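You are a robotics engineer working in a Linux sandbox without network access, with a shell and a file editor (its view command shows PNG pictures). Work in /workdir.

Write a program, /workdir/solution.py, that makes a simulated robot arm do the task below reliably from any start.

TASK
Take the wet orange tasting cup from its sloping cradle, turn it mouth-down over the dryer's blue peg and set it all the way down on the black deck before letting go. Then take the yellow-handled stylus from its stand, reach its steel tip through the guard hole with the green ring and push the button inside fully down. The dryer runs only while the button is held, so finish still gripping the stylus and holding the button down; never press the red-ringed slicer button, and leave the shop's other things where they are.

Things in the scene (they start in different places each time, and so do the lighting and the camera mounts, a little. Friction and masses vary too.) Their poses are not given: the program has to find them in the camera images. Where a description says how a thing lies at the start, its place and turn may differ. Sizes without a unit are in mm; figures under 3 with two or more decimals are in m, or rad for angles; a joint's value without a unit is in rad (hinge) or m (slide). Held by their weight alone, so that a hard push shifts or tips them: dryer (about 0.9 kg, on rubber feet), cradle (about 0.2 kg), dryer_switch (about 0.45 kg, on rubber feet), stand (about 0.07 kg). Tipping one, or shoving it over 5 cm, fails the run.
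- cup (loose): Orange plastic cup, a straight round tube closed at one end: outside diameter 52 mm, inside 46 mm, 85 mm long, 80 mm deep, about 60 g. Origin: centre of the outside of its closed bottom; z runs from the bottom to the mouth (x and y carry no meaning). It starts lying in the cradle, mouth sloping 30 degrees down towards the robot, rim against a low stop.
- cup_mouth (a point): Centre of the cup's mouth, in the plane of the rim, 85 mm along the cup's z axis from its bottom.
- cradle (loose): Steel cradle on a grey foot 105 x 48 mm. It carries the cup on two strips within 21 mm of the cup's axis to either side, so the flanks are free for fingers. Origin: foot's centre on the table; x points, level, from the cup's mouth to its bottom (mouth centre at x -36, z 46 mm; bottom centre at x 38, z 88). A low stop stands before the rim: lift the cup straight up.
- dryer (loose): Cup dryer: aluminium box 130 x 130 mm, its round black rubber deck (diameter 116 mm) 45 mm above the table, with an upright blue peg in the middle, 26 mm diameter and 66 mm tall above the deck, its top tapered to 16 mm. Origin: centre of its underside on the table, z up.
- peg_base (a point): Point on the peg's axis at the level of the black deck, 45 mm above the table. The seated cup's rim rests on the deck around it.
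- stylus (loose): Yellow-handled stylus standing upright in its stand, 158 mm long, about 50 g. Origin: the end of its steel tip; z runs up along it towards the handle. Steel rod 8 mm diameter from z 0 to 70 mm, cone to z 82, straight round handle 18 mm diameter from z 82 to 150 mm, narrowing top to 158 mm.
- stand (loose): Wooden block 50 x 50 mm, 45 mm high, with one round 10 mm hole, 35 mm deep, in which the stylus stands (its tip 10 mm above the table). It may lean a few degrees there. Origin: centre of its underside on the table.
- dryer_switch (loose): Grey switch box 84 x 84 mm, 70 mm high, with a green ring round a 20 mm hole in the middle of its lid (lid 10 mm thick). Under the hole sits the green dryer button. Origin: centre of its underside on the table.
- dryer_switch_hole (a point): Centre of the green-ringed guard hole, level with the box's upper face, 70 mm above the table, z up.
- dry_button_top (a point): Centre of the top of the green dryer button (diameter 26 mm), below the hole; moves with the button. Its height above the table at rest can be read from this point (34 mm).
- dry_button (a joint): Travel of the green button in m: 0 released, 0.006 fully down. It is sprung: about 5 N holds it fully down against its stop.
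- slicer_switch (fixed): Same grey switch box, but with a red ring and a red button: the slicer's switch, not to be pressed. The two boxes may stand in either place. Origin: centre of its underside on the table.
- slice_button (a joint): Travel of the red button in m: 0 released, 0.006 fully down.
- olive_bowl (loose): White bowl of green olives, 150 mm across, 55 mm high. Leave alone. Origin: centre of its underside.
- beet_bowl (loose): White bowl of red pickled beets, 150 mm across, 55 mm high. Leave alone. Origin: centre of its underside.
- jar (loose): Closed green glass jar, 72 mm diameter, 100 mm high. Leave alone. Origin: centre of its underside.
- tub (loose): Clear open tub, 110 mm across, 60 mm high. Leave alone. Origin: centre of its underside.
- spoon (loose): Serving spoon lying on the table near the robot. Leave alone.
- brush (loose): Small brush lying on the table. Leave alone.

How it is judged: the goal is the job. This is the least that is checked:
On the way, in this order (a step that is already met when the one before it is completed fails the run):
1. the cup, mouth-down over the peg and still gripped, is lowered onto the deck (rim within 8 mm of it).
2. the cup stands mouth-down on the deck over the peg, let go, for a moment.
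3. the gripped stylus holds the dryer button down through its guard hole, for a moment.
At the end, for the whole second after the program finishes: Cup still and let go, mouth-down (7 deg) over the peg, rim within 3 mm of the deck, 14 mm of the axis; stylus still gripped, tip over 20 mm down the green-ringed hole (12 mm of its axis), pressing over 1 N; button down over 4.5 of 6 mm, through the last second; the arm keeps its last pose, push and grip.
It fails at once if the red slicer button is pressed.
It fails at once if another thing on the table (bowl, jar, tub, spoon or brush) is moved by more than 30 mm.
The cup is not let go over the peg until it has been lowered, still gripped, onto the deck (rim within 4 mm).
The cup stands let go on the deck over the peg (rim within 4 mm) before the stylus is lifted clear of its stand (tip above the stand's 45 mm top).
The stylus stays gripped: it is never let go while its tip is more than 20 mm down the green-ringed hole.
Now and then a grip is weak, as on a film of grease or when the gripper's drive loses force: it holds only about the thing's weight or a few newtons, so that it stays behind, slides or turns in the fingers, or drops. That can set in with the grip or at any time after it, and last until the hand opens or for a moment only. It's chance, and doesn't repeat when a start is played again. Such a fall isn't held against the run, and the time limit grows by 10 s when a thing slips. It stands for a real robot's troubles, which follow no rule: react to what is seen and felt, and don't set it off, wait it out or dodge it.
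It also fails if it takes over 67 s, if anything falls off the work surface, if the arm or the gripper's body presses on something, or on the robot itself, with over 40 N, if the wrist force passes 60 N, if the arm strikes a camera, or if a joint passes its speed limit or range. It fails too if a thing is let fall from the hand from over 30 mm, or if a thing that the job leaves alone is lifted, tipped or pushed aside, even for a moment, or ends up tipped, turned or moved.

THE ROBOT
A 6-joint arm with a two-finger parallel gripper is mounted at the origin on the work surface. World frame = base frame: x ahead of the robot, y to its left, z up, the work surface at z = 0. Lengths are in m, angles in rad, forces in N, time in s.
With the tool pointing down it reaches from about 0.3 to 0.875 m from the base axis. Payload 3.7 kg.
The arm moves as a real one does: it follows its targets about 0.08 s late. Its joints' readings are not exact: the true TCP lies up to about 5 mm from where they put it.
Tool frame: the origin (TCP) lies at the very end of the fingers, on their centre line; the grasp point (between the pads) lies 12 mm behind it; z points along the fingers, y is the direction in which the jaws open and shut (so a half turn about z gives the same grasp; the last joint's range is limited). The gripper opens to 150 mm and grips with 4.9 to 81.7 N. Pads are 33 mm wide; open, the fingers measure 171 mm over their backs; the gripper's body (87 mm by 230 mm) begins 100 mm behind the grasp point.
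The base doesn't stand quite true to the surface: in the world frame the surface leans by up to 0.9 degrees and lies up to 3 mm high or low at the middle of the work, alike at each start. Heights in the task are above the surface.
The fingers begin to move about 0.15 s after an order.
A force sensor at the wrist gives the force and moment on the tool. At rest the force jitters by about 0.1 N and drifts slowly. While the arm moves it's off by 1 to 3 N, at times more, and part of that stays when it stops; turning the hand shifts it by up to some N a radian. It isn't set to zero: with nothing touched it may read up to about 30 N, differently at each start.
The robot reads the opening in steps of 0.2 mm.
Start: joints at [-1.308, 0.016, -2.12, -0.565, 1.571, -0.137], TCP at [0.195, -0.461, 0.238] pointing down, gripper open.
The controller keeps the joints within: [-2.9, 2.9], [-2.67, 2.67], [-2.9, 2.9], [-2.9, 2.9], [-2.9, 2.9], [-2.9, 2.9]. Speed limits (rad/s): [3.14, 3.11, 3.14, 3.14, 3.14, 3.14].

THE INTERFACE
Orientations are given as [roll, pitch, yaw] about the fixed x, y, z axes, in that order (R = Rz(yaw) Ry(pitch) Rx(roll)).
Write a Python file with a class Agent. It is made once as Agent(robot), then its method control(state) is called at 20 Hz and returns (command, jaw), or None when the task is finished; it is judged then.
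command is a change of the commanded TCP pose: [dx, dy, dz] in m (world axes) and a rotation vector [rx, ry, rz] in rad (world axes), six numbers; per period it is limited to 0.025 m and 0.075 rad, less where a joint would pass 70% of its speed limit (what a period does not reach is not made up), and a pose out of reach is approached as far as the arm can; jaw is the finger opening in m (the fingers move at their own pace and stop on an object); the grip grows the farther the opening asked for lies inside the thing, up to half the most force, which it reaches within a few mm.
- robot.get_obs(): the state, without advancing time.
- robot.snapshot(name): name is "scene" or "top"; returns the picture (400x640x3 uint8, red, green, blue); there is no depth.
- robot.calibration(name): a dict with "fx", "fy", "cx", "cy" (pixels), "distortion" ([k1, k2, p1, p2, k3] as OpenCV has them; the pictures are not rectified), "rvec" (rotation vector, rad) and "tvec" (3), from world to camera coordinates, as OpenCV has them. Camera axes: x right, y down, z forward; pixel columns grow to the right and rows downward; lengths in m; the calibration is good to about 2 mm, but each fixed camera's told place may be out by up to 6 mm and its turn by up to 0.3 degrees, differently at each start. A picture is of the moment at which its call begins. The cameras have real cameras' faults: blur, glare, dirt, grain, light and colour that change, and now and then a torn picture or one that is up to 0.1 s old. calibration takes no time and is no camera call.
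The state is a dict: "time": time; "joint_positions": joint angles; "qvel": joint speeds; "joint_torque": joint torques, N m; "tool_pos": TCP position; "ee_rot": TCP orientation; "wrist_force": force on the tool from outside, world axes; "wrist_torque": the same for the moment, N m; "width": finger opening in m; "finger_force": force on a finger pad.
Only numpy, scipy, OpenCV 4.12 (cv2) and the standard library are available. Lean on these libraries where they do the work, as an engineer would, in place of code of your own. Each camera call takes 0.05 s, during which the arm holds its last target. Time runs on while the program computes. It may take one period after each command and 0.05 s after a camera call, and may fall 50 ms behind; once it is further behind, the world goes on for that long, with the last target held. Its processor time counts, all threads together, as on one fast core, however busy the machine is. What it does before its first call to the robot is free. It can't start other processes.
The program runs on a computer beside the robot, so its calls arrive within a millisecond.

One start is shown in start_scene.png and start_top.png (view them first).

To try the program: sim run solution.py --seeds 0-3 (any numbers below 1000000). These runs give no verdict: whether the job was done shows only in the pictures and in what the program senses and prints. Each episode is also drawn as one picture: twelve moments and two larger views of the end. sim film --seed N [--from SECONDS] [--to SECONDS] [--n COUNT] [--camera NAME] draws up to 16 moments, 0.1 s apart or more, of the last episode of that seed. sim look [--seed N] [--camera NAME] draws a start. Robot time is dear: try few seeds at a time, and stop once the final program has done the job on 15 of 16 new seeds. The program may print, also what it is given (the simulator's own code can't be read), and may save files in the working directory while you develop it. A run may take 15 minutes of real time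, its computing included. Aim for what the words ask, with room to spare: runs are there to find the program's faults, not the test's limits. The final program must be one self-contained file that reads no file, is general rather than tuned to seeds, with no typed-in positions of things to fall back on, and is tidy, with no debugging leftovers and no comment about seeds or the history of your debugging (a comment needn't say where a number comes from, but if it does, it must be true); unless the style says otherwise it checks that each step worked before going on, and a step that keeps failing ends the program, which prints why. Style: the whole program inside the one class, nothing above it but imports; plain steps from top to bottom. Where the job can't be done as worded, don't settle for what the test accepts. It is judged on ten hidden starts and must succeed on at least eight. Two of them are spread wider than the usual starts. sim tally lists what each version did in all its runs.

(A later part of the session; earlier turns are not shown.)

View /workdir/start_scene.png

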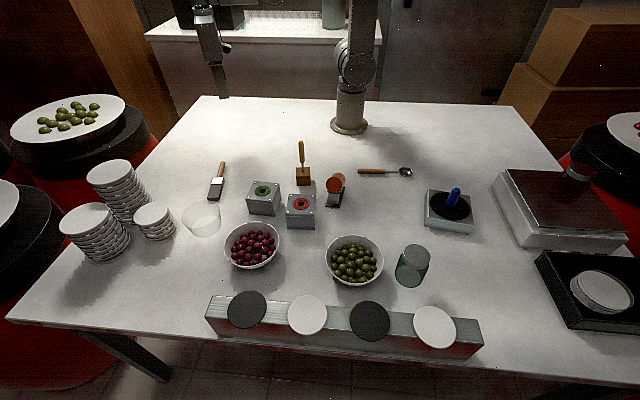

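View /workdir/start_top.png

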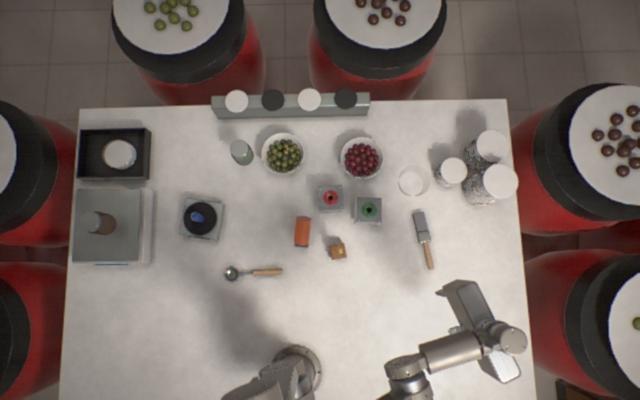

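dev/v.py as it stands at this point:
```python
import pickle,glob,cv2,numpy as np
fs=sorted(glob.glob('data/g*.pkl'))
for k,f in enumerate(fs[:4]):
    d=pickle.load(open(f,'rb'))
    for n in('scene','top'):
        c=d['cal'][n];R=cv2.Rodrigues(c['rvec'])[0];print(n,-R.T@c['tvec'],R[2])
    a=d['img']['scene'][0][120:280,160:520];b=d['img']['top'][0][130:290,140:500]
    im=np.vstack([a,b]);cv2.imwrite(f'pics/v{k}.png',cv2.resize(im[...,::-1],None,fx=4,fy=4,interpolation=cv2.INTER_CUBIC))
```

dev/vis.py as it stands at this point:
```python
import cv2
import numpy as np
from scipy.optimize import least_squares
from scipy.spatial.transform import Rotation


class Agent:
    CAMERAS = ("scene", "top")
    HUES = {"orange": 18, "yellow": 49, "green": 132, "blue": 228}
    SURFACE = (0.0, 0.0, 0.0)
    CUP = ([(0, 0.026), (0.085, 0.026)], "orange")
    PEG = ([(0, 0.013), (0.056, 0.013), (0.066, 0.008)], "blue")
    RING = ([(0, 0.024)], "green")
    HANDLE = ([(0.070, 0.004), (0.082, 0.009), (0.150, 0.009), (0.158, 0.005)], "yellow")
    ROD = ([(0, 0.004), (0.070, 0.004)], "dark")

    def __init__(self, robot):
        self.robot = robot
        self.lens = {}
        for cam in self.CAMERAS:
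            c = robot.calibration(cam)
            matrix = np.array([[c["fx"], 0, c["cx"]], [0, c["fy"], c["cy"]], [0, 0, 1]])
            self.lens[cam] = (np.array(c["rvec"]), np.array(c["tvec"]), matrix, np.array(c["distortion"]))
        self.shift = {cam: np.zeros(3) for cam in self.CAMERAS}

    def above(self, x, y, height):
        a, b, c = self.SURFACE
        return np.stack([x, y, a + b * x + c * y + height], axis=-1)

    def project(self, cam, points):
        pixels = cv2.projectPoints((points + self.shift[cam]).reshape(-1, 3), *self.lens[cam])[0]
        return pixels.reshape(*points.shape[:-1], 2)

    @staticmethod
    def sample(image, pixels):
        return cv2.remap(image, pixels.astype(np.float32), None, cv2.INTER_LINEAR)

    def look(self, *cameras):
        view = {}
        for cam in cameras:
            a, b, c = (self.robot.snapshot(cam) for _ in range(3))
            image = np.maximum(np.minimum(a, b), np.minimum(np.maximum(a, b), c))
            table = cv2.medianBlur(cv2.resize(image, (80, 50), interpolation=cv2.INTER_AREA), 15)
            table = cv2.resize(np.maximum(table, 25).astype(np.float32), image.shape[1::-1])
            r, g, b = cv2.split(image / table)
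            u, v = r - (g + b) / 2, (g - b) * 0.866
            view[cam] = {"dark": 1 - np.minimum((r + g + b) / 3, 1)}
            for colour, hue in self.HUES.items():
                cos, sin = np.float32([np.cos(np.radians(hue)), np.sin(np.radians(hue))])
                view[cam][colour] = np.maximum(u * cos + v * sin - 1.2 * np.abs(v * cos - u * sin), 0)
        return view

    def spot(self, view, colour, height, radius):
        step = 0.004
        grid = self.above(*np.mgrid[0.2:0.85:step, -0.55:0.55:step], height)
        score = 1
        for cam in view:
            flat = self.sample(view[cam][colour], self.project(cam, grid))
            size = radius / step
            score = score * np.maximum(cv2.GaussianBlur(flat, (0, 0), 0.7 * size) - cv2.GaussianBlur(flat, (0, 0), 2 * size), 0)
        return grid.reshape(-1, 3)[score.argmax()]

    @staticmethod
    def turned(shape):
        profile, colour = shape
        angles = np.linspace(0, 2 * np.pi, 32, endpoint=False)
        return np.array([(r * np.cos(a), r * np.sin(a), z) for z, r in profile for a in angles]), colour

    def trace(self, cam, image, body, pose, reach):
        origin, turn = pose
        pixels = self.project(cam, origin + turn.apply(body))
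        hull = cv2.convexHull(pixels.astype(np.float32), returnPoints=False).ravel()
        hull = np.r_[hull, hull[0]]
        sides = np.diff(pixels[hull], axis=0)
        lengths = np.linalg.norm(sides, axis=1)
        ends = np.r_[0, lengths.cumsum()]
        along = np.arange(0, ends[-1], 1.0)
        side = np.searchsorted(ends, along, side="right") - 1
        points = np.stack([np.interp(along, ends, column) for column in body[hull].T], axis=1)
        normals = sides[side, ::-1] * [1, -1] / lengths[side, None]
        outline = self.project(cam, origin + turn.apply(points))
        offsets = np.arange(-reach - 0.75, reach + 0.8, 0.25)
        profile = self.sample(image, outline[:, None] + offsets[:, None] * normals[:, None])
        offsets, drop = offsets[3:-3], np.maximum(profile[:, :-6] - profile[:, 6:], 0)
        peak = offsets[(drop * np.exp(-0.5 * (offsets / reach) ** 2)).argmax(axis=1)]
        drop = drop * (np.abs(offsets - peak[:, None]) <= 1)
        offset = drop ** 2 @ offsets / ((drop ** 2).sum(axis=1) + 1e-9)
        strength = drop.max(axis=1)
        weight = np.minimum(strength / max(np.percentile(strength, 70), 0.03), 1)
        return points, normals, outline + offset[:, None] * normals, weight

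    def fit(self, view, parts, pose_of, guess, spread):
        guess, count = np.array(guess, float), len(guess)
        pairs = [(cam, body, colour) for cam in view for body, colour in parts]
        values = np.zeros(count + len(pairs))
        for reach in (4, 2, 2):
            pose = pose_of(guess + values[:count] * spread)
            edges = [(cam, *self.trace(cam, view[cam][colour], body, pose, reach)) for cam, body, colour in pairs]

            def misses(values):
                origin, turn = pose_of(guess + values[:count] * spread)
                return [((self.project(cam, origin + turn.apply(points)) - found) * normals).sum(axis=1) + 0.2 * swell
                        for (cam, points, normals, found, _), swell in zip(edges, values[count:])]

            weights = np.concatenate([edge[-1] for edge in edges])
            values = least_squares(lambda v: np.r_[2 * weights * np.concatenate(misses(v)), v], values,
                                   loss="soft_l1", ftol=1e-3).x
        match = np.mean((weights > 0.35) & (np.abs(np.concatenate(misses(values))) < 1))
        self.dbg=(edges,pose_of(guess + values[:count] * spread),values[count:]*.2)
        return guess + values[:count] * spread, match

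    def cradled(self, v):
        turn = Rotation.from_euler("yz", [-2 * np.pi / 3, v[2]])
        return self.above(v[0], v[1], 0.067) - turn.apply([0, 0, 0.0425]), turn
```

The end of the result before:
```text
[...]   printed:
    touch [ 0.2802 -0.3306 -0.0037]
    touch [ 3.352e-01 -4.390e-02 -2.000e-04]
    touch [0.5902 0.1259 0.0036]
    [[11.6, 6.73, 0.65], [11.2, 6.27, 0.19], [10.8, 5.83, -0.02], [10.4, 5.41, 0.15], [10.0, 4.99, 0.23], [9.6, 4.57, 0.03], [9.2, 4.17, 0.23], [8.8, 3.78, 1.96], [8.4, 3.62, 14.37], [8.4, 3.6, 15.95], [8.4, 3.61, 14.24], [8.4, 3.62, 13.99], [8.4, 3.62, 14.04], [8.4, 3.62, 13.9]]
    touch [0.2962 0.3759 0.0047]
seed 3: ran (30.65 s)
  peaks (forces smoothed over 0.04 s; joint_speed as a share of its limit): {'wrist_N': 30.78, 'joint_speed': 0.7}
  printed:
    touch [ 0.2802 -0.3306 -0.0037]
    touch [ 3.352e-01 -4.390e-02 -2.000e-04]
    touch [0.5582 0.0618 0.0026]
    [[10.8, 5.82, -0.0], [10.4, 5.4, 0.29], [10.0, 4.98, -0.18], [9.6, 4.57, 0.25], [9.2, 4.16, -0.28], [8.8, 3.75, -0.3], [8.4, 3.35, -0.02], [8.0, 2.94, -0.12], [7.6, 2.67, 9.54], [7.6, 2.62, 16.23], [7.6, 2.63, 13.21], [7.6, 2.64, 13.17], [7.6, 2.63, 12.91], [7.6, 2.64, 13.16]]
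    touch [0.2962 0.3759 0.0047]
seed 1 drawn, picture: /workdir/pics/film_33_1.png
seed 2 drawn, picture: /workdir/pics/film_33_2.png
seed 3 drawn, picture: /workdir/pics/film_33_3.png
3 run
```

```bash
cd /workdir; cat > dev/tf.py <<'E'
import sys;sys.path.insert(0,'dev')
import pickle,glob,itertools
from vis import *
np.set_printoptions(precision=2,suppress=True,linewidth=200)
P=np.array([(0.2802,-0.3306,-3.7),(0.3352,-0.0439,-0.2),(0.5562,0.1499,3.64),(0.5902,0.1259,3.62),(0.5582,0.0618,2.63),(0.2962,0.3759,4.7)])
A=np.c_[np.ones(6),P[:,:2]];x=np.linalg.lstsq(A,P[:,2],rcond=None)[0];print(x,A@x-P[:,2])
class Fake:
    def __init__(s,d): s.d=d;s.i=0
    def calibration(s,n): return s.d['cal'][n]
    def snapshot(s,n): s.i+=1; return s.im[s.i%3]
rows=[]
for f in sorted(glob.glob('dev/touch_*.pkl')):
    d=pickle.load(open(f,'rb'));r=Fake(d);a=Agent(r);t=[]
    for st,ims in d['pics']:
        r.im=ims;view=a.look('scene');R=Rotation.from_euler('xyz',st['ee_rot']);w=st['width']/2
        parts=[(np.array(list(itertools.product((-.0165,.0165),(s*w,s*(w+.0105)),(-.06,0)))),'dark') for s in(1,-1)]
        v,m=a.fit(view,parts,lambda v:(st['tool_pos']+v,R),[0,0,0],np.array([.005]*3))
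        print(st['tool_pos'],v*1000,m,a.dbg[2], (a.project('scene',st['tool_pos']+v)-a.project('scene',st['tool_pos'])))
        o,R=a.dbg[1];uv=np.vstack([a.project('scene',o+R.apply(e[1])) for e in a.dbg[0]]);c=uv.mean(0).astype(int)-25
        im=cv2.resize(ims[0][c[1]:c[1]+50,c[0]:c[0]+50],None,fx=7,fy=7,interpolation=cv2.INTER_CUBIC)
        for q in uv: cv2.circle(im,tuple(((q-c+.5)*7).astype(int)),1,(255,0,0),-1)
        t.append(im)
    rows.append(np.hstack(t))
cv2.imwrite('pics/fit.png',np.vstack(rows)[...,::-1])
E
python3 dev/tf.py
```

View /workdir/pics/fit.png

```text
[-1.68  6.4  11.79] [-0.08  0.15  0.01 -0.03 -0.   -0.05]
[ 0.28 -0.33  0.2 ] [ 1.23  0.75 -2.38] 0.8118811881188119 [-0.28 -0.13] [0.18 0.81]
[ 0.31 -0.04  0.2 ] [-69.45  -1.64 -41.83] 0.8936170212765957 [-0.74 -0.7 ] [0.39 0.93]
[0.56 0.06 0.19] [2.67 3.08 0.54] 0.8203125 [-0.21 -0.43] [1.19 0.61]
[0.3  0.38 0.19] [-21.66   8.19 -13.68] 0.8660714285714286 [-0.07 -1.1 ] [-0.63  0.44]
[ 0.28 -0.33  0.2 ] [11.98  3.22 -1.02] 0.8461538461538461 [-0.26 -0.26] [-0.04  2.04]
[ 0.31 -0.04  0.2 ] [-10.04  -0.31 -10.05] 0.8076923076923077 [-0.06 -0.33] [-0.06  1.22]
[0.56 0.15 0.19] [10.28  0.62  2.49] 0.8175182481751825 [-0.39 -0.44] [0.78 1.84]
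[0.3  0.38 0.19] [ 8.12 -2.08  0.24] 0.8739495798319328 [-0.25 -0.36] [-0.05  1.26]
[ 0.28 -0.33  0.2 ] [-23.77  -7.33 -13.88] 0.8415841584158416 [-0.17 -1.09] [0.54 0.31]
[ 0.31 -0.04  0.2 ] [-62.73   0.43 -34.51] 0.8061224489795918 [-0.55 -0.73] [ 1.02 -0.09]
[0.59 0.13 0.19] [2.43 3.52 5.92] 0.8071428571428572 [-0.27 -0.46] [ 1.99 -0.93]
[0.3  0.38 0.19] [-0.73  1.55  4.26] 0.8793103448275862 [-0.18 -0.41] [ 1.01 -1.25]
```

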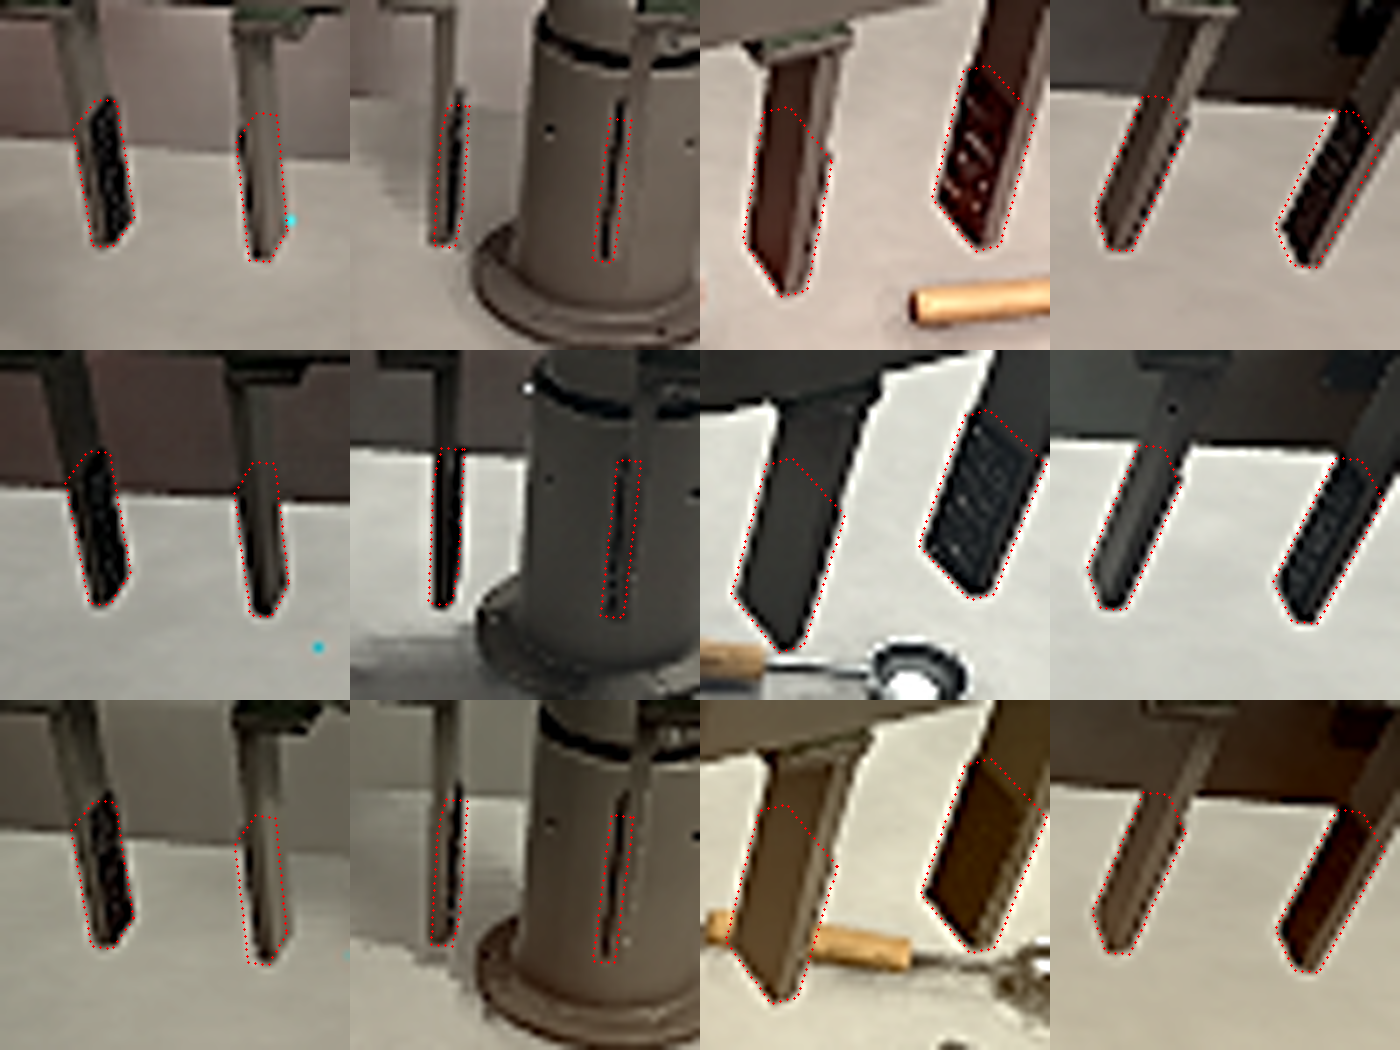

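```bash
cd /workdir; cat > solution.py <<'E'
import itertools
from types import SimpleNamespace

import cv2
import numpy as np
from scipy.optimize import least_squares
from scipy.spatial.transform import Rotation


class Agent:
    """Sets the cup on the dryer's peg, then holds the dryer's button down with the stylus.

    Hand pose: [x, y, z, yaw, tilt] of the TCP; the tilt turns the hand about the line of its jaws.
    A thing's pose: (origin, rotation). Its origin is its working end (the cup's mouth, the
    stylus's tip), and its z axis runs from there towards the end that is gripped.
    Grip: [along, across, angle, aside], how a thing lies between the pads (see held_pose).
    Steps that move the arm are generators which yield one command per control period.
    """

    class GiveUp(Exception):
        """A step cannot be done; the message says why."""

    PERIOD = 0.05
    TRIES = 3
    SURFACE = (-0.0017, 0.0064, 0.0118)  # z = a + b x + c y, measured by touching the table
    TRAVEL_Z = 0.21                      # the fingertips pass over the standing stylus
    PAD_DEPTH = 0.012                    # from the TCP back to the grasp point
    MAX_TILT = np.radians(60)
    CREEP = 0.004                        # m/s, for running into something hard
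    DECK, PEG_TOP, LID, BUTTON_UP, BUTTON_DOWN = 0.045, 0.111, 0.070, 0.034, 0.028

    HUES = {"orange": 18, "yellow": 49, "green": 132, "blue": 228}
    # Round parts: (colour, [(z, radius), ...]). Probes: (colour, weight, radius, [z, ...]).
    RING = [("green", [(0, 0.024)])]
    PEG = [("blue", [(0, 0.013), (0.056, 0.013), (0.066, 0.008)])]
    CUP = SimpleNamespace(
        name="cup", colour="orange", width=0.052, middle=0.0425, grasp=0.065,
        parts=[("orange", [(0, 0.026), (0.085, 0.026)])],
        probes=[("orange", 1, 0.022, [0.004, 0.03, 0.055, 0.081])])
    STYLUS = SimpleNamespace(
        name="stylus", colour="yellow", width=0.018, middle=0.116, grasp=0.132,
        parts=[("yellow", [(0.070, 0.004), (0.082, 0.009), (0.150, 0.009), (0.158, 0.005)]),
               ("dark", [(0, 0.004), (0.070, 0.004)])],
        probes=[("yellow", 1, 0.003, [0.08, 0.09, 0.1, 0.11, 0.125, 0.14, 0.152]),
                ("yellow", -0.5, 0.003, [0.055, 0.065]),
                ("dark", 0.1, 0.001, [0.04, 0.05, 0.06])])

    def __init__(self, robot):
        self.robot = robot
        self.lens, self.eye, self.shift = {}, {}, {}
        for cam in ("scene", "top"):
            c = robot.calibration(cam)
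            matrix = np.array([[c["fx"], 0, c["cx"]], [0, c["fy"], c["cy"]], [0, 0, 1]])
            self.lens[cam] = (np.array(c["rvec"]), np.array(c["tvec"]), matrix, np.array(c["distortion"]))
            self.eye[cam] = -Rotation.from_rotvec(c["rvec"]).inv().apply(c["tvec"])
            self.shift[cam] = np.zeros(3)  # where the camera sees a point, less where the arm has it
        self.state = robot.get_obs()
        self.home = np.r_[self.state["tool_pos"], self.state["ee_rot"][2], 0]
        self.target = self.home.copy()
        self.sent = self.hand()
        self.jaw = self.state["width"]
        self.view = self.peg = self.hole = None
        self.steps = self.job()

    def control(self, state):
        self.state = state
        try:
            return next(self.steps, None)
        except self.GiveUp as reason:
            print(f"Stopped at {state['time']:.1f} s: {reason}")
            return None

    # ------------------------------------------------------------------ the job

    def job(self):
        yield from self.survey()
        for step, trouble in ((self.dry_cup, "the cup could not be set on the dryer"),
                              (self.hold_button, "the dryer button could not be held down")):
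            for _ in range(self.TRIES):
                if (yield from step()):
                    break
                yield from self.survey()
            else:
                raise self.GiveUp(trouble)
        print(f"Done at {self.state['time']:.1f} s: cup on the dryer, button held down.")

    def survey(self):
        """With the arm out of the way, takes the pictures in which things are looked for."""
        yield from self.travel(self.home)
        self.view = self.look("scene", "top")
        if self.peg is None:
            self.peg = self.spot("blue", [self.DECK + 0.04], 0.011)
            self.hole = self.spot("green", [self.LID], 0.018)
            self.first_view = self.view
            self.place_fixtures()

    def dry_cup(self):
        self.jaw = self.CUP.width + 0.02
        yield from self.calibrate_over(self.middle(self.CUP, self.find(self.CUP)))
        grip = yield from self.pick(self.CUP, self.find(self.CUP))
        if grip is None:
            return False
        if not (yield from self.lower_cup(grip)):
            return False
        yield from self.let_go(self.CUP)
        self.jaw = self.CUP.width + 0.02
        yield from self.calibrate_over(self.hole)
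        return self.cup_is_seated()

    def lower_cup(self, grip):
        """Brings the gripped cup mouth-down over the peg and down until its rim meets the deck."""
        yaw = np.arctan2(self.peg[1], self.peg[0]) + np.radians(70)
        for _ in range(self.TRIES):
            grip = yield from self.aim(self.CUP, grip, self.peg, self.PEG_TOP + 0.02, yaw, ("scene", "top"))
            if grip is None:
                return False
            rim = yield from self.descend(grip, [(self.PEG_TOP - 0.01, 0.03), (self.DECK + 0.004, 0.06)], 6)
            if rim is None:
                rim = yield from self.descend(grip, [(self.DECK - 0.006, self.CREEP)], 3)
            self.note('rim', rim)
            if not self.holds(self.CUP):
                return self.report("the cup slipped out over the peg")
            if rim is None and self.cup_is_seated():
                return True
            if rim is not None and abs(rim - self.DECK) < 0.004:
                return True
            self.report("the cup did not meet the deck where it should")
            yield from self.rise(self.TRAVEL_Z)
        raise self.GiveUp("the cup does not go down over the peg")

    def hold_button(self):
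        grip = yield from self.pick(self.STYLUS, self.find(self.STYLUS))
        if grip is None:
            return False
        yaw = self.facing(self.hole) + np.radians(50)
        towards = np.array([np.cos(self.facing(self.hole)), np.sin(self.facing(self.hole)), 0])
        across = np.cross([0, 0, 1], towards)
        for ahead, aside in ((0, 0), (1, 0), (-1, 0), (0, 1), (0, -1)):
            spot = self.hole + 0.007 * (ahead * towards + aside * across)
            grip = yield from self.aim(self.STYLUS, grip, spot, self.LID + 0.06, yaw, ("scene",))
            if grip is None:
                return False
            stages = [(self.LID + 0.005, 0.08), (self.LID - 0.004, 2 * self.CREEP), (self.BUTTON_UP + 0.004, 0.04)]
            tip = yield from self.descend(grip, stages, 4)
            self.note('tip', tip)
            if tip is None:
                if (yield from self.press(grip)):
                    return True
                raise self.GiveUp("weak")
            self.report("the stylus did not pass the guard hole")
        raise self.GiveUp("the stylus does not find the guard hole")

    def press(self, grip):
        """Pushes the button against its stop and checks that the push lasts."""
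        yield from self.wait(0.15)
        free = yield from self.weigh()
        tip = yield from self.descend(grip, [(self.BUTTON_DOWN - 0.015, self.CREEP)], 8)
        yield from self.wait(0.2)
        push = (yield from self.weigh())[2] - free[2]
        self.note('press', tip, push)
        return tip is not None and tip < self.BUTTON_UP and push > 7 and self.holds(self.STYLUS)

    # ------------------------------------------------------------------ handling things

    def calibrate_over(self, point):
        """Shows the open fingers to the scene camera over a point, and ties the camera to the arm there."""
        yield from self.travel([*point[:2], point[2] + 0.08, self.facing(point) - np.radians(50), 0])
        view = self.look("scene")
        origin, turn = self.hand()
        half = self.state["width"] / 2
        fingers = [("dark", np.array(list(itertools.product(
            (-0.0165, 0.0165), (side * half, side * (half + 0.0105)), (0, 0.045))))) for side in (1, -1)]
        picture_axes = np.linalg.svd([origin - self.eye["scene"]])[2][1:]
        offset, match = self.fit(view, fingers, lambda v: (origin + v @ picture_axes, turn), [0, 0], 0.006)
        self.note('fingers', offset @ picture_axes * 1000, match)
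        if match < 0.5:
            self.report("the fingers are hard to see, so the camera's calibration stays as it is")
            return
        self.shift["scene"] += offset @ picture_axes
        self.place_fixtures()

    def pick(self, thing, pose):
        """Grips a thing across its axis and lifts it. Returns the grip, or None if it stayed behind."""
        origin, turn = pose
        axis = turn.apply([0, 0, 1])
        if axis[2] > 0.9:
            yaw = self.facing(origin)
        else:
            yaw = np.arctan(axis[1] / axis[0])
        lean = np.arctan2(axis[:2] @ [np.cos(yaw), np.sin(yaw)], axis[2])
        tilt = lean - np.clip(lean, -self.MAX_TILT, self.MAX_TILT)
        grip = np.array([thing.grasp, 0, lean - tilt, 0])
        grasp = self.hand_for(grip, origin, yaw, tilt)
        self.jaw = thing.width + 0.02
        yield from self.travel(grasp + [0, 0, 0.06, 0, 0])
        if not (yield from self.move(grasp, speed=0.08, limit=6)):
            self.report(f"the hand met something on its way down to the {thing.name}")
            return None
        yield from self.set_jaw(thing.width - 0.01)
        self.note('grip', self.state['width'], self.state['finger_force'])
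        if self.holds(thing):
            yield from self.move(grasp + [0, 0, 0.045, 0, 0], speed=0.1)
        if self.holds(thing):
            return grip
        self.report(f"the {thing.name} is not in the hand")
        yield from self.let_go(thing)
        return None

    def aim(self, thing, grip, point, height, yaw, cameras):
        """Holds a thing upright with its working end at a height over a point, as the cameras see it.

        Returns the grip as measured, or None if the thing is lost.
        """
        goal = self.above(*point[:2], height)
        if grip[2] < -0.5:
            yaw -= np.pi
        yield from self.travel(self.hand_for(grip, goal, yaw, -grip[2]))
        for _ in range(self.TRIES + 1):
            if not self.holds(thing):
                self.report(f"the {thing.name} slipped out of the hand")
                return None
            grip = self.measure_grip(thing, grip, self.look(*cameras))
            pose = self.hand_for(grip, goal, yaw, -grip[2])
            change = np.abs(pose - self.target)
            yield from self.move(pose)
            if change[:3].max() < 0.008 and change[4] < 0.08:
                return grip
        raise self.GiveUp(f"the {thing.name} does not keep still in the hand")

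    def descend(self, grip, stages, limit):
        """Lowers the held thing's end through (height, speed) stages.

        Returns its height over the table if the force grew by the limit on the way, or else None.
        """
        free = yield from self.weigh()
        for height, speed in stages:
            floor = self.target[2] + height - self.height(self.held_pose(grip, self.sent)[0])
            while self.target[2] > floor + 1e-6:
                self.target[2] -= min(speed * self.PERIOD, max((self.target[2] - floor) / 2, self.CREEP * self.PERIOD))
                yield from self.wait(self.PERIOD)
                if np.linalg.norm(self.state["wrist_force"] - free) > limit:
                    return self.height(self.held_pose(grip, self.hand())[0])
        return None

    def let_go(self, thing):
        yield from self.set_jaw(thing.width + 0.02)
        if self.state["width"] < thing.width + 0.01:
            raise self.GiveUp("the fingers do not open")

    def holds(self, thing):
        return abs(self.state["width"] - thing.width) < 0.004

    def held_pose(self, grip, hand):
        """The pose of a thing gripped 'along' its axis, turned by 'angle' about the line of the jaws,
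        and off the grasp point by 'across' (over the pads) and 'aside' (towards a pad)."""
        along, across, angle, aside = np.transpose(grip)
        turn = hand[1] * Rotation.from_euler("y", angle)
        return hand[0] + hand[1].apply([0, 0, self.PAD_DEPTH]) + turn.apply(np.transpose([across, aside, -along])), turn

    def hand_for(self, grip, point, yaw, tilt):
        """The hand pose that puts the gripped thing's working end at a point."""
        offset, _ = self.held_pose(grip, (np.zeros(3), Rotation.from_euler("yz", [tilt, yaw])))
        return np.r_[point - offset, yaw, tilt]

    @staticmethod
    def middle(thing, pose):
        return pose[0] + pose[1].apply([0, 0, thing.middle])

    def note(self, *a): pass

    def report(self, trouble):
        print(f"{self.state['time']:.1f} s: {trouble}")
        return False

    # ------------------------------------------------------------------ moving the arm

    def hand(self):
        """The TCP as the joints give it, with z pointing back from the fingertips to the wrist."""
        turn = Rotation.from_euler("xyz", self.state["ee_rot"]) * Rotation.from_euler("x", np.pi)
        return np.array(self.state["tool_pos"]), turn

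    def wait(self, seconds):
        """Commands the target pose and the jaw for some time."""
        for _ in range(round(seconds / self.PERIOD)):
            position, turn = self.target[:3].copy(), Rotation.from_euler("yz", self.target[[4, 3]])
            command = np.r_[position - self.sent[0], (turn * self.sent[1].inv()).as_rotvec()]
            self.sent = position, turn
            yield command, self.jaw

    def weigh(self):
        total = 0
        for _ in range(2):
            yield from self.wait(self.PERIOD)
            total = total + np.array(self.state["wrist_force"])
        return total / 2

    def set_jaw(self, opening):
        """Moves the fingers gently and waits for them."""
        for self.jaw in np.linspace(self.jaw, opening, 8):
            yield from self.wait(self.PERIOD)
        yield from self.wait(0.3)

    def move(self, pose, speed=0.35, limit=None):
        """Moves smoothly in a straight line. Returns False if the force grew by the limit on the way."""
        start, way = self.target.copy(), np.array(pose) - self.target
        distance, angle = np.linalg.norm(way[:3]), np.linalg.norm(way[3:])
        seconds = max(1.5 * distance / speed, 1.5 * angle / 1.1, np.sqrt(3 * distance), np.sqrt(angle))
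        free = np.array(self.state["wrist_force"])
        for share in np.linspace(0, 1, int(seconds / self.PERIOD) + 2)[1:]:
            self.target = start + way * share ** 2 * (3 - 2 * share)
            yield from self.wait(self.PERIOD)
            if np.linalg.norm(self.state["wrist_force"] - free) > (limit or 25):
                if limit is None:
                    raise self.GiveUp("the hand ran into something")
                return False
        for _ in range(self.TRIES):
            yield from self.wait(0.15)
            position, turn = self.hand()
            if np.linalg.norm(position - self.sent[0]) < 0.003 and (turn * self.sent[1].inv()).magnitude() < 0.012:
                return True
            self.note('resync', position - self.sent[0], (turn * self.sent[1].inv()).magnitude())
            yield from self.wait(0.15)
            self.sent = self.hand()  # a command was cut short: send what is missing
            yield from self.wait(0.15)
        raise self.GiveUp("the arm cannot reach the pose it needs")

    def rise(self, z):
        if self.target[2] < z - 0.002:
            yield from self.move(np.r_[self.target[:2], z, self.target[3:]])

    def travel(self, pose):
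        """Goes up, across and down, so that the hand and its load pass over everything."""
        pose = np.array(pose)
        if np.linalg.norm(pose[:2] - self.target[:2]) > 0.04:
            yield from self.rise(max(self.TRAVEL_Z, min(pose[2], self.TRAVEL_Z + 0.03)))
            yield from self.move(np.r_[pose[:2], max(pose[2], self.TRAVEL_Z), pose[3:]])
        if np.abs(pose - self.target).max() > 1e-6:
            yield from self.move(pose)

    # ------------------------------------------------------------------ finding things

    def place_fixtures(self):
        """Places the peg and the guard hole by the scene camera, and makes the top camera agree."""
        places, offsets = [], []
        for name, parts, guess, height in (("blue peg", self.PEG, self.peg, self.DECK),
                                           ("green ring", self.RING, self.hole, self.LID)):
            seen = {}
            for cam, maps in self.first_view.items():
                xy, match = self.fit({cam: maps}, self.bodies(parts),
                                     lambda v: (self.above(*v, height), Rotation.identity()), guess[:2], 0.02)
                seen[cam] = self.above(*xy, height), match
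            if seen["scene"][1] < 0.4:
                raise self.GiveUp(f"the {name} cannot be seen")
            places.append(seen["scene"][0])
            offsets.append((seen["top"][0] - seen["scene"][0], seen["top"][1] ** 4 + 1e-6))
            self.note(name, seen['scene'], offsets[-1][0] * 1000, seen['top'][1])
        self.peg, self.hole = places
        self.shift["top"] += np.average([o for o, _ in offsets], axis=0, weights=[w for _, w in offsets])

    def find(self, thing):
        """The pose of the cup or the stylus in the survey pictures, however it lies."""
        centre = self.spot(thing.colour, np.arange(0.01, 0.15, 0.01), 0.4 * thing.width)

        def pose_of(v):
            turn = Rotation.from_rotvec(v[..., 3:] @ np.eye(3)[:2])
            return v[..., :3] - turn.apply([0, 0, thing.middle]), turn

        angles = np.arange(-1.65, 1.66, 0.15)
        leans = np.array([(a, b, 0) for a in angles for b in angles if np.hypot(a, b) < 1.7])
        axes = Rotation.from_rotvec(leans).apply([0, 0, 1])
        guesses = np.vstack([np.c_[centre + slide * axes, leans[:, :2]] for slide in (-0.02, -0.01, 0, 0.01, 0.02)])
        guess = self.best_guess(self.view, thing, pose_of, guesses)
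        values, match = self.fit(self.view, self.bodies(thing.parts[:1]), pose_of, guess, [0.01] * 3 + [0.15] * 2)
        self.note('find', thing.name, values, match)
        if match < 0.4:
            raise self.GiveUp(f"the {thing.name} cannot be found")
        return pose_of(values)

    def measure_grip(self, thing, grip, view):
        """How the thing lies in the hand now; it is searched for if it is not where it was."""
        hand = self.hand()
        bodies = self.bodies(thing.parts)
        spread = [0.01, 0.01, 0.1, 0.003 if len(view) > 1 else 1e-5]

        def pose_of(v):
            return self.held_pose(v, hand)

        found, match = self.fit(view, bodies, pose_of, grip, spread, held=True)
        self.note('held', thing.name, found, match)
        if match < 0.7:
            guesses = np.array(list(itertools.product(thing.grasp + np.arange(-0.04, 0.035, 0.005),
                                                      np.arange(-0.016, 0.017, 0.008),
                                                      grip[2] + np.arange(-1.2, 1.21, 0.08), [0])))
            guess = self.best_guess(view, thing, pose_of, guesses)
            found, match = max((found, match), self.fit(view, bodies, pose_of, guess, spread, held=True),
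                               key=lambda result: result[1])
            self.note('held2', thing.name, found, match)
        if match < 0.35:
            raise self.GiveUp(f"the {thing.name} cannot be seen in the hand")
        return found

    def cup_is_seated(self):
        """Looks whether the cup stands over the peg with its rim on the deck."""
        offset, match = self.fit(self.look("scene", "top"), self.bodies(self.CUP.parts),
                                 lambda v: (self.peg + v[:3], Rotation.from_rotvec([*v[3:], 0])),
                                 np.zeros(5), [0.01] * 3 + [0.05] * 2, held=True)
        self.note('seated', offset, match)
        if match > 0.4 and np.hypot(*offset[:2]) < 0.014 and abs(offset[2]) < 0.004 and np.hypot(*offset[3:]) < 0.12:
            return True
        return self.report("the cup is not seen standing on the deck")

    # ------------------------------------------------------------------ pictures

    def above(self, x, y, height):
        return np.stack([x, y, self.SURFACE[0] + self.SURFACE[1] * x + self.SURFACE[2] * y + height], axis=-1)

    def height(self, point):
        return point[2] - self.above(*point[:2], 0)[2]

    def facing(self, point):
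        """The yaw at which the scene camera looks between the fingers."""
        x, y, _ = self.eye["scene"] - point
        return np.arctan2(y, x)

    def project(self, cam, points):
        pixels = cv2.projectPoints((points + self.shift[cam]).reshape(-1, 3), *self.lens[cam])[0]
        return pixels.reshape(*points.shape[:-1], 2).astype(float)

    @staticmethod
    def sample(image, pixels):
        return cv2.remap(image, pixels.astype(np.float32), None, cv2.INTER_LINEAR)

    def look(self, *cameras):
        """For each camera, maps of how dark and how strongly of each colour the picture is."""
        view = {}
        for cam in cameras:
            a, b, c = (self.robot.snapshot(cam) for _ in range(3))
            image = np.maximum(np.minimum(a, b), np.minimum(np.maximum(a, b), c))  # median: drops a bad frame
            table = cv2.medianBlur(cv2.resize(image, (80, 50), interpolation=cv2.INTER_AREA), 15)
            table = cv2.resize(np.maximum(table, 25).astype(np.float32), image.shape[1::-1])
            red, green, blue = cv2.split(image / table)  # the table round about counts as white
            u, v = red - (green + blue) / 2, (green - blue) * 0.866
            view[cam] = {"dark": np.clip(1 - (red + green + blue) / 3, 0, 0.6)}
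            for colour, hue in self.HUES.items():
                cos, sin = np.float32([np.cos(np.radians(hue)), np.sin(np.radians(hue))])
                view[cam][colour] = np.maximum(u * cos + v * sin - 1.2 * np.abs(v * cos - u * sin), 0)
        return view

    def spot(self, colour, heights, radius):
        """The point within reach, at one of the heights, where both cameras best show a patch of a colour."""
        step, best, best_score = 0.004, None, -1
        x, y = np.mgrid[0.18:0.9:0.02, -0.6:0.6:0.02]
        for height in heights:
            grid, score = self.above(x, y, height), 1
            for cam, maps in self.view.items():
                flat = self.sample(maps[colour], cv2.resize(self.project(cam, grid), None, fx=5, fy=5))
                inner, outer = (cv2.GaussianBlur(flat, (0, 0), k * radius / step) for k in (0.7, 2))
                score = score * np.maximum(inner - outer, 0)
            if score.max() > best_score:
                best, best_score = cv2.resize(grid, None, fx=5, fy=5).reshape(-1, 3)[score.argmax()], score.max()
        return best

    @staticmethod
    def circles(profile, count):
        angles = np.linspace(0, 2 * np.pi, count, endpoint=False)
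        return np.array([(radius * np.cos(a), radius * np.sin(a), z) for z, radius in profile for a in angles])

    def bodies(self, parts):
        return [(colour, self.circles(profile, 32)) for colour, profile in parts]

    def best_guess(self, view, thing, pose_of, guesses):
        """The guess whose pose puts the thing's probe points best on their colours."""
        origins, turns = pose_of(guesses)
        score = 0
        for colour, weight, radius, heights in thing.probes:
            probes = self.circles([(z, radius) for z in heights], 4)
            points = origins[:, None] + probes @ turns.inv().as_matrix()
            for cam, maps in view.items():
                score = score + weight * np.sqrt(self.sample(maps[colour], self.project(cam, points))).sum(axis=1)
        return guesses[score.argmax()]

    def hidden(self, cam, points):
        """Which of the points the fingers or the gripper's body hide from a camera."""
        origin, turn = self.hand()
        ray = self.eye[cam] - origin
        along = np.arange(0, 0.25, 0.003)[:, None] * ray / np.linalg.norm(ray)
        x, y, z = np.moveaxis((points[:, None] + along - origin) @ turn.as_matrix(), -1, 0)
        finger = (np.abs(x) < 0.0195) & (np.abs(np.abs(y) - self.state["width"] / 2 - 0.006) < 0.008) & (z > -0.003)
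        body = (np.abs(x) < 0.047) & (np.abs(y) < 0.118) & (z > 0.1)
        return (finger | body).any(axis=1)

    def trace(self, cam, image, body, pose, reach, held):
        """Looks for the picture's edge across each point of a convex body's outline.

        Returns the points in the body's frame, the outline's normals, the edge pixels and their weights.
        """
        origin, turn = pose
        pixels = self.project(cam, origin + turn.apply(body))
        hull = cv2.convexHull(pixels.astype(np.float32), returnPoints=False).ravel()
        hull = np.r_[hull, hull[0]]
        sides = np.diff(pixels[hull], axis=0)
        lengths = np.linalg.norm(sides, axis=1)
        ends = np.r_[0, lengths.cumsum()]
        along = np.arange(0, ends[-1])
        side = np.searchsorted(ends, along, side="right") - 1
        points = np.stack([np.interp(along, ends, column) for column in body[hull].T], axis=1)
        normals = sides[side, ::-1] * [1, -1] / lengths[side, None]
        world = origin + turn.apply(points)
        outline = self.project(cam, world)

        offsets = np.arange(-reach - 0.75, reach + 0.8, 0.25)
        profile = self.sample(image, outline[:, None] + offsets[:, None] * normals[:, None])
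        offsets, drop = offsets[3:-3], np.maximum(profile[:, :-6] - profile[:, 6:], 0)
        peak = offsets[(drop * np.exp(-0.5 * (offsets / reach) ** 2)).argmax(axis=1)]
        drop = drop * (np.abs(offsets - peak[:, None]) <= 1)
        edge = outline + normals * (drop ** 2 @ offsets / ((drop ** 2).sum(axis=1) + 1e-9))[:, None]
        strength = drop.max(axis=1)
        weights = np.minimum(strength / max(np.percentile(strength, 70), 0.03), 1)
        seen = ~self.hidden(cam, world) if held else np.ones(len(points), bool)
        return points[seen], normals[seen], edge[seen], weights[seen]

    def fit(self, view, bodies, pose_of, guess, spread, held=False):
        """Refines the values that give a pose until the bodies' outlines lie on the pictures' edges.

        Returns the values and the share of the outline that has an edge on it.
        """
        guess, count = np.array(guess, float), len(guess)
        pairs = [(cam, colour, body) for cam in view for colour, body in bodies]
        values = np.zeros(count + len(pairs))  # in spreads; the rest let blur swell each outline a little

        def misses(values):
            origin, turn = pose_of(guess + values[:count] * spread)
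            return np.concatenate([
                ((self.project(cam, origin + turn.apply(points)) - edge) * normals).sum(axis=1) + 0.2 * swell
                for (cam, points, normals, edge, _), swell in zip(traces, values[count:])])

        for reach in (4, 3, 2):
            pose = pose_of(guess + values[:count] * spread)
            traces = [(cam, *self.trace(cam, view[cam][colour], body, pose, reach, held)) for cam, colour, body in pairs]
            traces = [trace for trace in traces if len(trace[1])]
            if not traces:
                return guess, 0
            weights = np.concatenate([trace[-1] for trace in traces])
            values = least_squares(lambda v: np.r_[2 * weights * misses(v), v], values, loss="soft_l1", ftol=1e-2).x
        return guess + values[:count] * spread, np.mean((weights > 0.35) & (np.abs(misses(values)) < 1))
E
cat > dev/wrap.py <<'E'

import pickle as _pk, time as _t
np.set_printoptions(precision=4,suppress=True,linewidth=200)
_Base=Agent
class _Rec:
    def __init__(s,r): s.r=r;s.shots=[]
    def calibration(s,n): return s.r.calibration(n)
    def get_obs(s): return s.r.get_obs()
    def snapshot(s,n):
        im=s.r.snapshot(n);s.shots.append((n,im));return im
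class Agent(_Base):
    def __init__(s,r):
        s.rec=_Rec(r);s.log=[];s.fits=[];s.looks=[];_Base.__init__(s,s.rec)
    def note(s,*a): print('  %.2f'%s.state['time'],*[round(float(x),4) if isinstance(x,float) else x for x in a])
    def look(s,*c):
        v=_Base.look(s,*c);s.looks.append((s.state,s.rec.shots,{k:x.copy() for k,x in s.shift.items()}));s.rec.shots=[]
        for k in v: v[k]['id']=len(s.looks)-1
        return v
    def fit(s,view,bodies,pose_of,guess,spread,held=False):
        v,m=_Base.fit(s,view,bodies,pose_of,guess,spread,held);o,R=pose_of(v)
        for cam in view: s.fits.append((view[cam]['id'],cam,[s.project(cam,o+R.apply(b)) for c,b in bodies],m,bodies[0][0]))
        return v,m
    def control(s,st):
        s.log.append((st,s.target.copy(),s.jaw));c=_Base.control(s,st)
        if c is None or st['time']>66 and not hasattr(s,'d'):
            s.d=1;cal={n:s.rec.calibration(n) for n in('scene','top')};name='r%05d'%(int(cal['top']['tvec'][2]*1e7)%100000)
            print('log',name);_pk.dump(dict(log=s.log,fits=s.fits,looks=s.looks,cal=cal),open('/workdir/logs/%s.pkl'%name,'wb'))
        return c
E
mkdir -p logs; cat > dev/run.sh <<'E'
cd /workdir; cat solution.py dev/wrap.py > dev/dbg.py; sim run dev/dbg.py --seeds $1
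E
cat > dev/ts.py <<'E'
import sys;sys.path.insert(0,'.')
import pickle,glob,time
from solution import *
np.set_printoptions(precision=4,suppress=True,linewidth=200)
class Fake:
    def __init__(s,d): s.d=d;s.i=0
    def calibration(s,n): return s.d['cal'][n]
    def get_obs(s): return s.d['obs']
    def snapshot(s,n): s.i+=1; return s.d['img'][n][s.i%3]
O=[]
for f in sorted(glob.glob('data/g*.pkl')):
    a=Agent(Fake(pickle.load(open(f,'rb'))));N=[];a.note=lambda *x:N.append(x);t0=time.process_time()
    list(a.survey());t1=time.process_time();s='';O.append(N[0][2]-N[1][2])
    for th in(a.CUP,a.STYLUS):
        p=a.find(th);ax=p[1].apply([0,0,1]);s+=' | h %.1f lean %.1f yaw %6.1f m %.2f'%(a.height(a.middle(th,p))*1000,np.degrees(np.arccos(ax[2])),np.degrees(np.arctan2(ax[1],ax[0])),N[-1][-1])
    print(f[6:9],O[-1][:2].round(1),s,'%.2f %.2f'%(t1-t0,time.process_time()-t1))
print(np.mean(O,0),np.std(O,0))
E
OMP_NUM_THREADS=1 python3 dev/ts.py
```

```text
000 [1.7 1.5]  | h 65.1 lean 59.7 yaw  -15.7 m 1.00 | h 127.6 lean 4.0 yaw -168.4 m 1.00 0.15 0.39
001 [-0.7  2. ]  | h 58.3 lean 30.1 yaw  -12.3 m 0.97 | h 124.8 lean 0.6 yaw -116.4 m 1.00 0.09 0.33
002 [-13.6   3.7]  | h 66.8 lean 59.8 yaw  -22.8 m 1.00 | h 126.9 lean 1.0 yaw -148.0 m 1.00 0.10 0.31
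003 [ 1.9 -4.2]  | h 29.3 lean 45.7 yaw -165.9 m 0.66 | h 127.1 lean 1.6 yaw -139.5 m 1.00 0.12 0.40
004 [-0.9 -0.2]  | h 64.1 lean 59.8 yaw  -10.0 m 0.99 | h 123.8 lean 0.4 yaw -136.8 m 1.00 0.10 0.36
005 [-0.9 -3.8]  | h 57.9 lean 39.8 yaw   -9.5 m 0.69 | h 127.4 lean 1.7 yaw -160.2 m 0.99 0.09 0.38
006 [-2.6 -0.9]  | h 66.7 lean 59.2 yaw   16.2 m 0.93 | h 128.5 lean 2.1 yaw -154.7 m 1.00 0.12 0.41
007 [ 1.  -3.7]  | h 66.2 lean 60.8 yaw  -22.2 m 1.00 | h 127.8 lean 1.0 yaw  -99.8 m 1.00 0.08 0.34
008 [ 1.7 -0.6]  | h 66.3 lean 59.0 yaw   14.9 m 0.99 | h 126.9 lean 2.2 yaw -158.7 m 1.00 0.08 0.29
009 [-3.2  3.2]  | h 65.1 lean 60.1 yaw  -13.3 m 1.00 | h 123.0 lean 0.2 yaw -125.7 m 0.97 0.09 0.29
010 [-1.9 -0.4]  | h 60.2 lean 36.6 yaw   -3.7 m 0.74 | h 126.7 lean 1.1 yaw -114.6 m 1.00 0.08 0.25
011 [-2.3 -0.1]  | h 67.1 lean 59.5 yaw  -23.7 m 0.99 | h 126.5 lean 0.6 yaw  -17.7 m 1.00 0.08 0.29
012 [-2.6  4.3]  | h 65.6 lean 59.8 yaw  -15.9 m 0.92 | h 125.2 lean 1.4 yaw -176.8 m 0.96 0.11 0.29
013 [ 1.8 -1.4]  | h 65.3 lean 58.9 yaw    6.8 m 0.99 | h 126.6 lean 0.4 yaw  149.4 m 1.00 0.10 0.38
014 [-2.5  2.7]  | h 78.8 lean 39.8 yaw  -30.9 m 0.65 | h 125.2 lean 0.7 yaw -111.0 m 1.00 0.11 0.32
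015 [-0.9  3. ]  | h 56.9 lean 49.2 yaw   -4.2 m 0.90 | h 126.3 lean 2.8 yaw -159.5 m 0.97 0.09 0.37
016 [-1.8 -1.1]  | h 59.8 lean 32.4 yaw   12.3 m 0.78 | h 126.7 lean 0.8 yaw -130.2 m 1.00 0.11 0.39
017 [0.8 6.4]  | h 63.1 lean 16.8 yaw    8.2 m 0.72 | h 124.2 lean 0.8 yaw -160.7 m 1.00 0.08 0.32
018 [-0.7  2.5]  | h 66.3 lean 58.3 yaw    8.4 m 0.99 | h 123.6 lean 1.2 yaw  -19.3 m 1.00 0.10 0.41
019 [-0.2 -2.8]  | h 66.3 lean 60.2 yaw   -9.8 m 0.97 | h 127.7 lean 1.3 yaw -164.5 m 1.00 0.12 0.43
020 [-0.2 -1. ]  | h 64.5 lean 58.9 yaw   11.6 m 0.94 | h 125.9 lean 2.0 yaw -157.3 m 1.00 0.13 0.41
021 [-7.3  1.5]  | h 58.9 lean 38.8 yaw    7.4 m 0.66 | h 125.1 lean 0.8 yaw -134.0 m 0.94 0.10 0.42
022 [3.7 1. ]  | h 65.2 lean 60.1 yaw  -23.4 m 1.00 | h 124.4 lean 1.1 yaw -152.4 m 1.00 0.10 0.42
023 [2.9 2.5]  | h 64.2 lean 59.3 yaw  -16.6 m 0.92 | h 126.1 lean 2.5 yaw -171.4 m 1.00 0.10 0.41
024 [-2.5  3.1]  | h 66.3 lean 59.9 yaw  -18.4 m 1.00 | h 126.5 lean 3.9 yaw -157.3 m 1.00 0.11 0.39
025 [-3.5 -2.5]  | h 60.4 lean 38.8 yaw    4.4 m 0.88 | h 128.3 lean 1.1 yaw  174.5 m 1.00 0.12 0.41
026 [0.  2.5]  | h 57.3 lean 48.5 yaw  -14.2 m 0.83 | h 125.3 lean 2.1 yaw -159.8 m 1.00 0.11 0.40
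027 [0.6 4.6]  | h 54.3 lean 44.5 yaw  -11.8 m 0.83 | h 125.5 lean 0.8 yaw -155.9 m 0.95 0.08 0.36
[-1.1474  0.7774  0.0018] [3.283  2.724  0.0345]
```

```bash
cd /workdir; python3 - <<'E'
import re
s=open('solution.py').read()
def rep(a,b,n=1):
    global s
    assert s.count(a)>=1,a
    s=s.replace(a,b)
def between(a,b,new):
    global s
    i=s.index(a);j=s.index(b,i);s=s[:i]+new+s[j:]
rep("import least_squares","import differential_evolution, least_squares")
between("    # Round parts:","    def __init__",'''    # Things are made of round, convex parts: (colour, [(z, radius), ...]).
    RING = [("green", [(0, 0.024)])]
    PEG = [("blue", [(0, 0.013), (0.056, 0.013), (0.066, 0.008)]), ("black", [(0, 0.058)])]
    CUP = SimpleNamespace(name="cup", colour="orange", width=0.052, middle=0.0425, grasp=0.065,
                          parts=[("orange", [(0, 0.026), (0.085, 0.026)])])
    STYLUS = SimpleNamespace(name="stylus", colour="yellow", width=0.018, middle=0.116, grasp=0.132,
                             parts=[("yellow", [(0.070, 0.004), (0.082, 0.009), (0.150, 0.009), (0.158, 0.005)]),
                                    ("dark", [(0, 0.004), (0.070, 0.004)])])

''')
between('''        view = self.look("scene")
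        origin''','''        picture_axes =''','''        view = self.look("scene")
        view["scene"]["hand"][:] = 0
        origin, turn = self.hand()
        fingers = [("dark", finger) for finger in self.fingers(0.045)]
''')
between("        angles = np.arange(-1.65","        self.note('find'",'''        guess = self.search(self.view, thing, pose_of, np.r_[centre, 0, 0], [0.025] * 3 + [1.65] * 2)
        values, match = self.fit(self.view, self.bodies(thing.parts[:1]), pose_of, guess, [0.01] * 3 + [0.15] * 2)
''')
between("            guesses = np.array(list(itertools","            found, match = max(",'''            guess = self.search(view, thing, pose_of, [thing.grasp, 0, grip[2], 0], [0.045, 0.02, 1.2, 1e-5])
''')
rep(", held=True","");rep(", held=False","");rep(", reach, held))",", reach))");rep("(cam, view[cam][colour], body, pose, reach)","(cam, view[cam], colour, body, pose, reach)")
rep("def trace(self, cam, image, body, pose, reach, held)","def trace(self, cam, maps, colour, body, pose, reach)")
rep("profile = self.sample(image,","profile = self.sample(maps[colour],")
rep('''        world = origin + turn.apply(points)
        outline = self.project(cam, world)
''','''        outline = self.project(cam, origin + turn.apply(points))
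''')
rep("seen = ~self.hidden(cam, world) if held else np.ones(len(points), bool)","seen = self.sample(maps[\"hand\"], outline[None])[0] == 0")
rep('''            view[cam] = {"dark": np.clip(1 - (red + green + blue) / 3, 0, 0.6)}
''','''            grey = (red + green + blue) / 3
            view[cam] = {"dark": np.clip(1 - grey, 0, 0.6), "black": -np.log(grey + 0.1), "hand": self.hand_mask(cam)}
''')
between("    def best_guess","    def trace",'''    def fingers(self, length):
        half = self.state["width"] / 2
        return [np.array(list(itertools.product((-0.0165, 0.0165), (side * half, side * (half + 0.0105)), (0, length))))
                for side in (1, -1)]

    @staticmethod
    def paint(canvas, pixels):
        return cv2.fillConvexPoly(canvas, cv2.convexHull(np.round(pixels * 16).astype(np.int32)), 1, shift=4)

    def hand_mask(self, cam):
        """Where in a camera's picture the fingers and the gripper's body are."""
        origin, turn = self.hand()
        housing = np.array(list(itertools.product((-0.0435, 0.0435), (-0.115, 0.115), (0.105, 0.2))))
        mask = np.zeros((400, 640), np.float32)
        for box in (*self.fingers(0.11), housing):
            self.paint(mask, self.project(cam, origin + turn.apply(box)))
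        return mask

    def search(self, view, thing, pose_of, centre, span):
        """The values, within a span of the centre, whose pose best covers the thing's colours."""
        layers, half = [], 50
        for cam, maps in view.items():
            middle = np.round(self.project(cam, self.middle(thing, pose_of(np.array(centre)))))
            crop = {key: cv2.getRectSubPix(maps[key], (2 * half + 1,) * 2, tuple(middle))
                    for key in ("hand", *dict(thing.parts))}
            for colour, profile in thing.parts:
                full = 0.6 * cv2.blur(crop[colour], (3, 3))[30:-30, 30:-30].max()
                gain = 2 * np.minimum(crop[colour] / max(full, 0.03), 1) - 1
                gain = np.where(crop["hand"] > 0, np.maximum(gain, 0) * (colour == thing.colour), gain)
                layers.append((cam, middle - half, self.circles(profile, 10), gain if colour == thing.colour else gain / 3))

        def cost(trials):
            origins, turns = pose_of(trials.T)
            total = np.zeros(len(origins))
            for cam, corner, body, gain in layers:
                outlines = self.project(cam, origins[:, None] + body @ turns.inv().as_matrix()) - corner
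                total -= [np.vdot(gain, self.paint(np.zeros_like(gain), pixels)) for pixels in outlines]
            return total

        bounds = np.c_[np.subtract(centre, span), np.add(centre, span)]
        return differential_evolution(cost, bounds, popsize=10, maxiter=25, tol=0, rng=0, polish=False,
                                      vectorized=True, updating="deferred").x

''')
open('solution.py','w').write(s)
E
OMP_NUM_THREADS=1 python3 dev/ts.py
```

```text
000 [-3.4  0.7]  | h 66.2 lean 60.1 yaw  -16.2 m 1.00 | h 128.4 lean 3.8 yaw -167.3 m 0.99 0.18 0.43
001 [-0.9  2.4]  | h 64.3 lean 59.2 yaw   -0.4 m 1.00 | h 124.9 lean 0.5 yaw -103.6 m 0.99 0.15 0.49
Traceback (most recent call last):
  File "/workdir/dev/ts.py", line 13, in <module>
    list(a.survey());t1=time.process_time();s='';O.append(N[0][2]-N[1][2])
    ~~~~^^^^^^^^^^^^
  File "/workdir/solution.py", line 89, in survey
    self.place_fixtures()
    ~~~~~~~~~~~~~~~~~~~^^
  File "/workdir/solution.py", line 346, in place_fixtures
    raise self.GiveUp(f"the {name} cannot be seen")
solution.Agent.GiveUp: the blue peg cannot be seen
```

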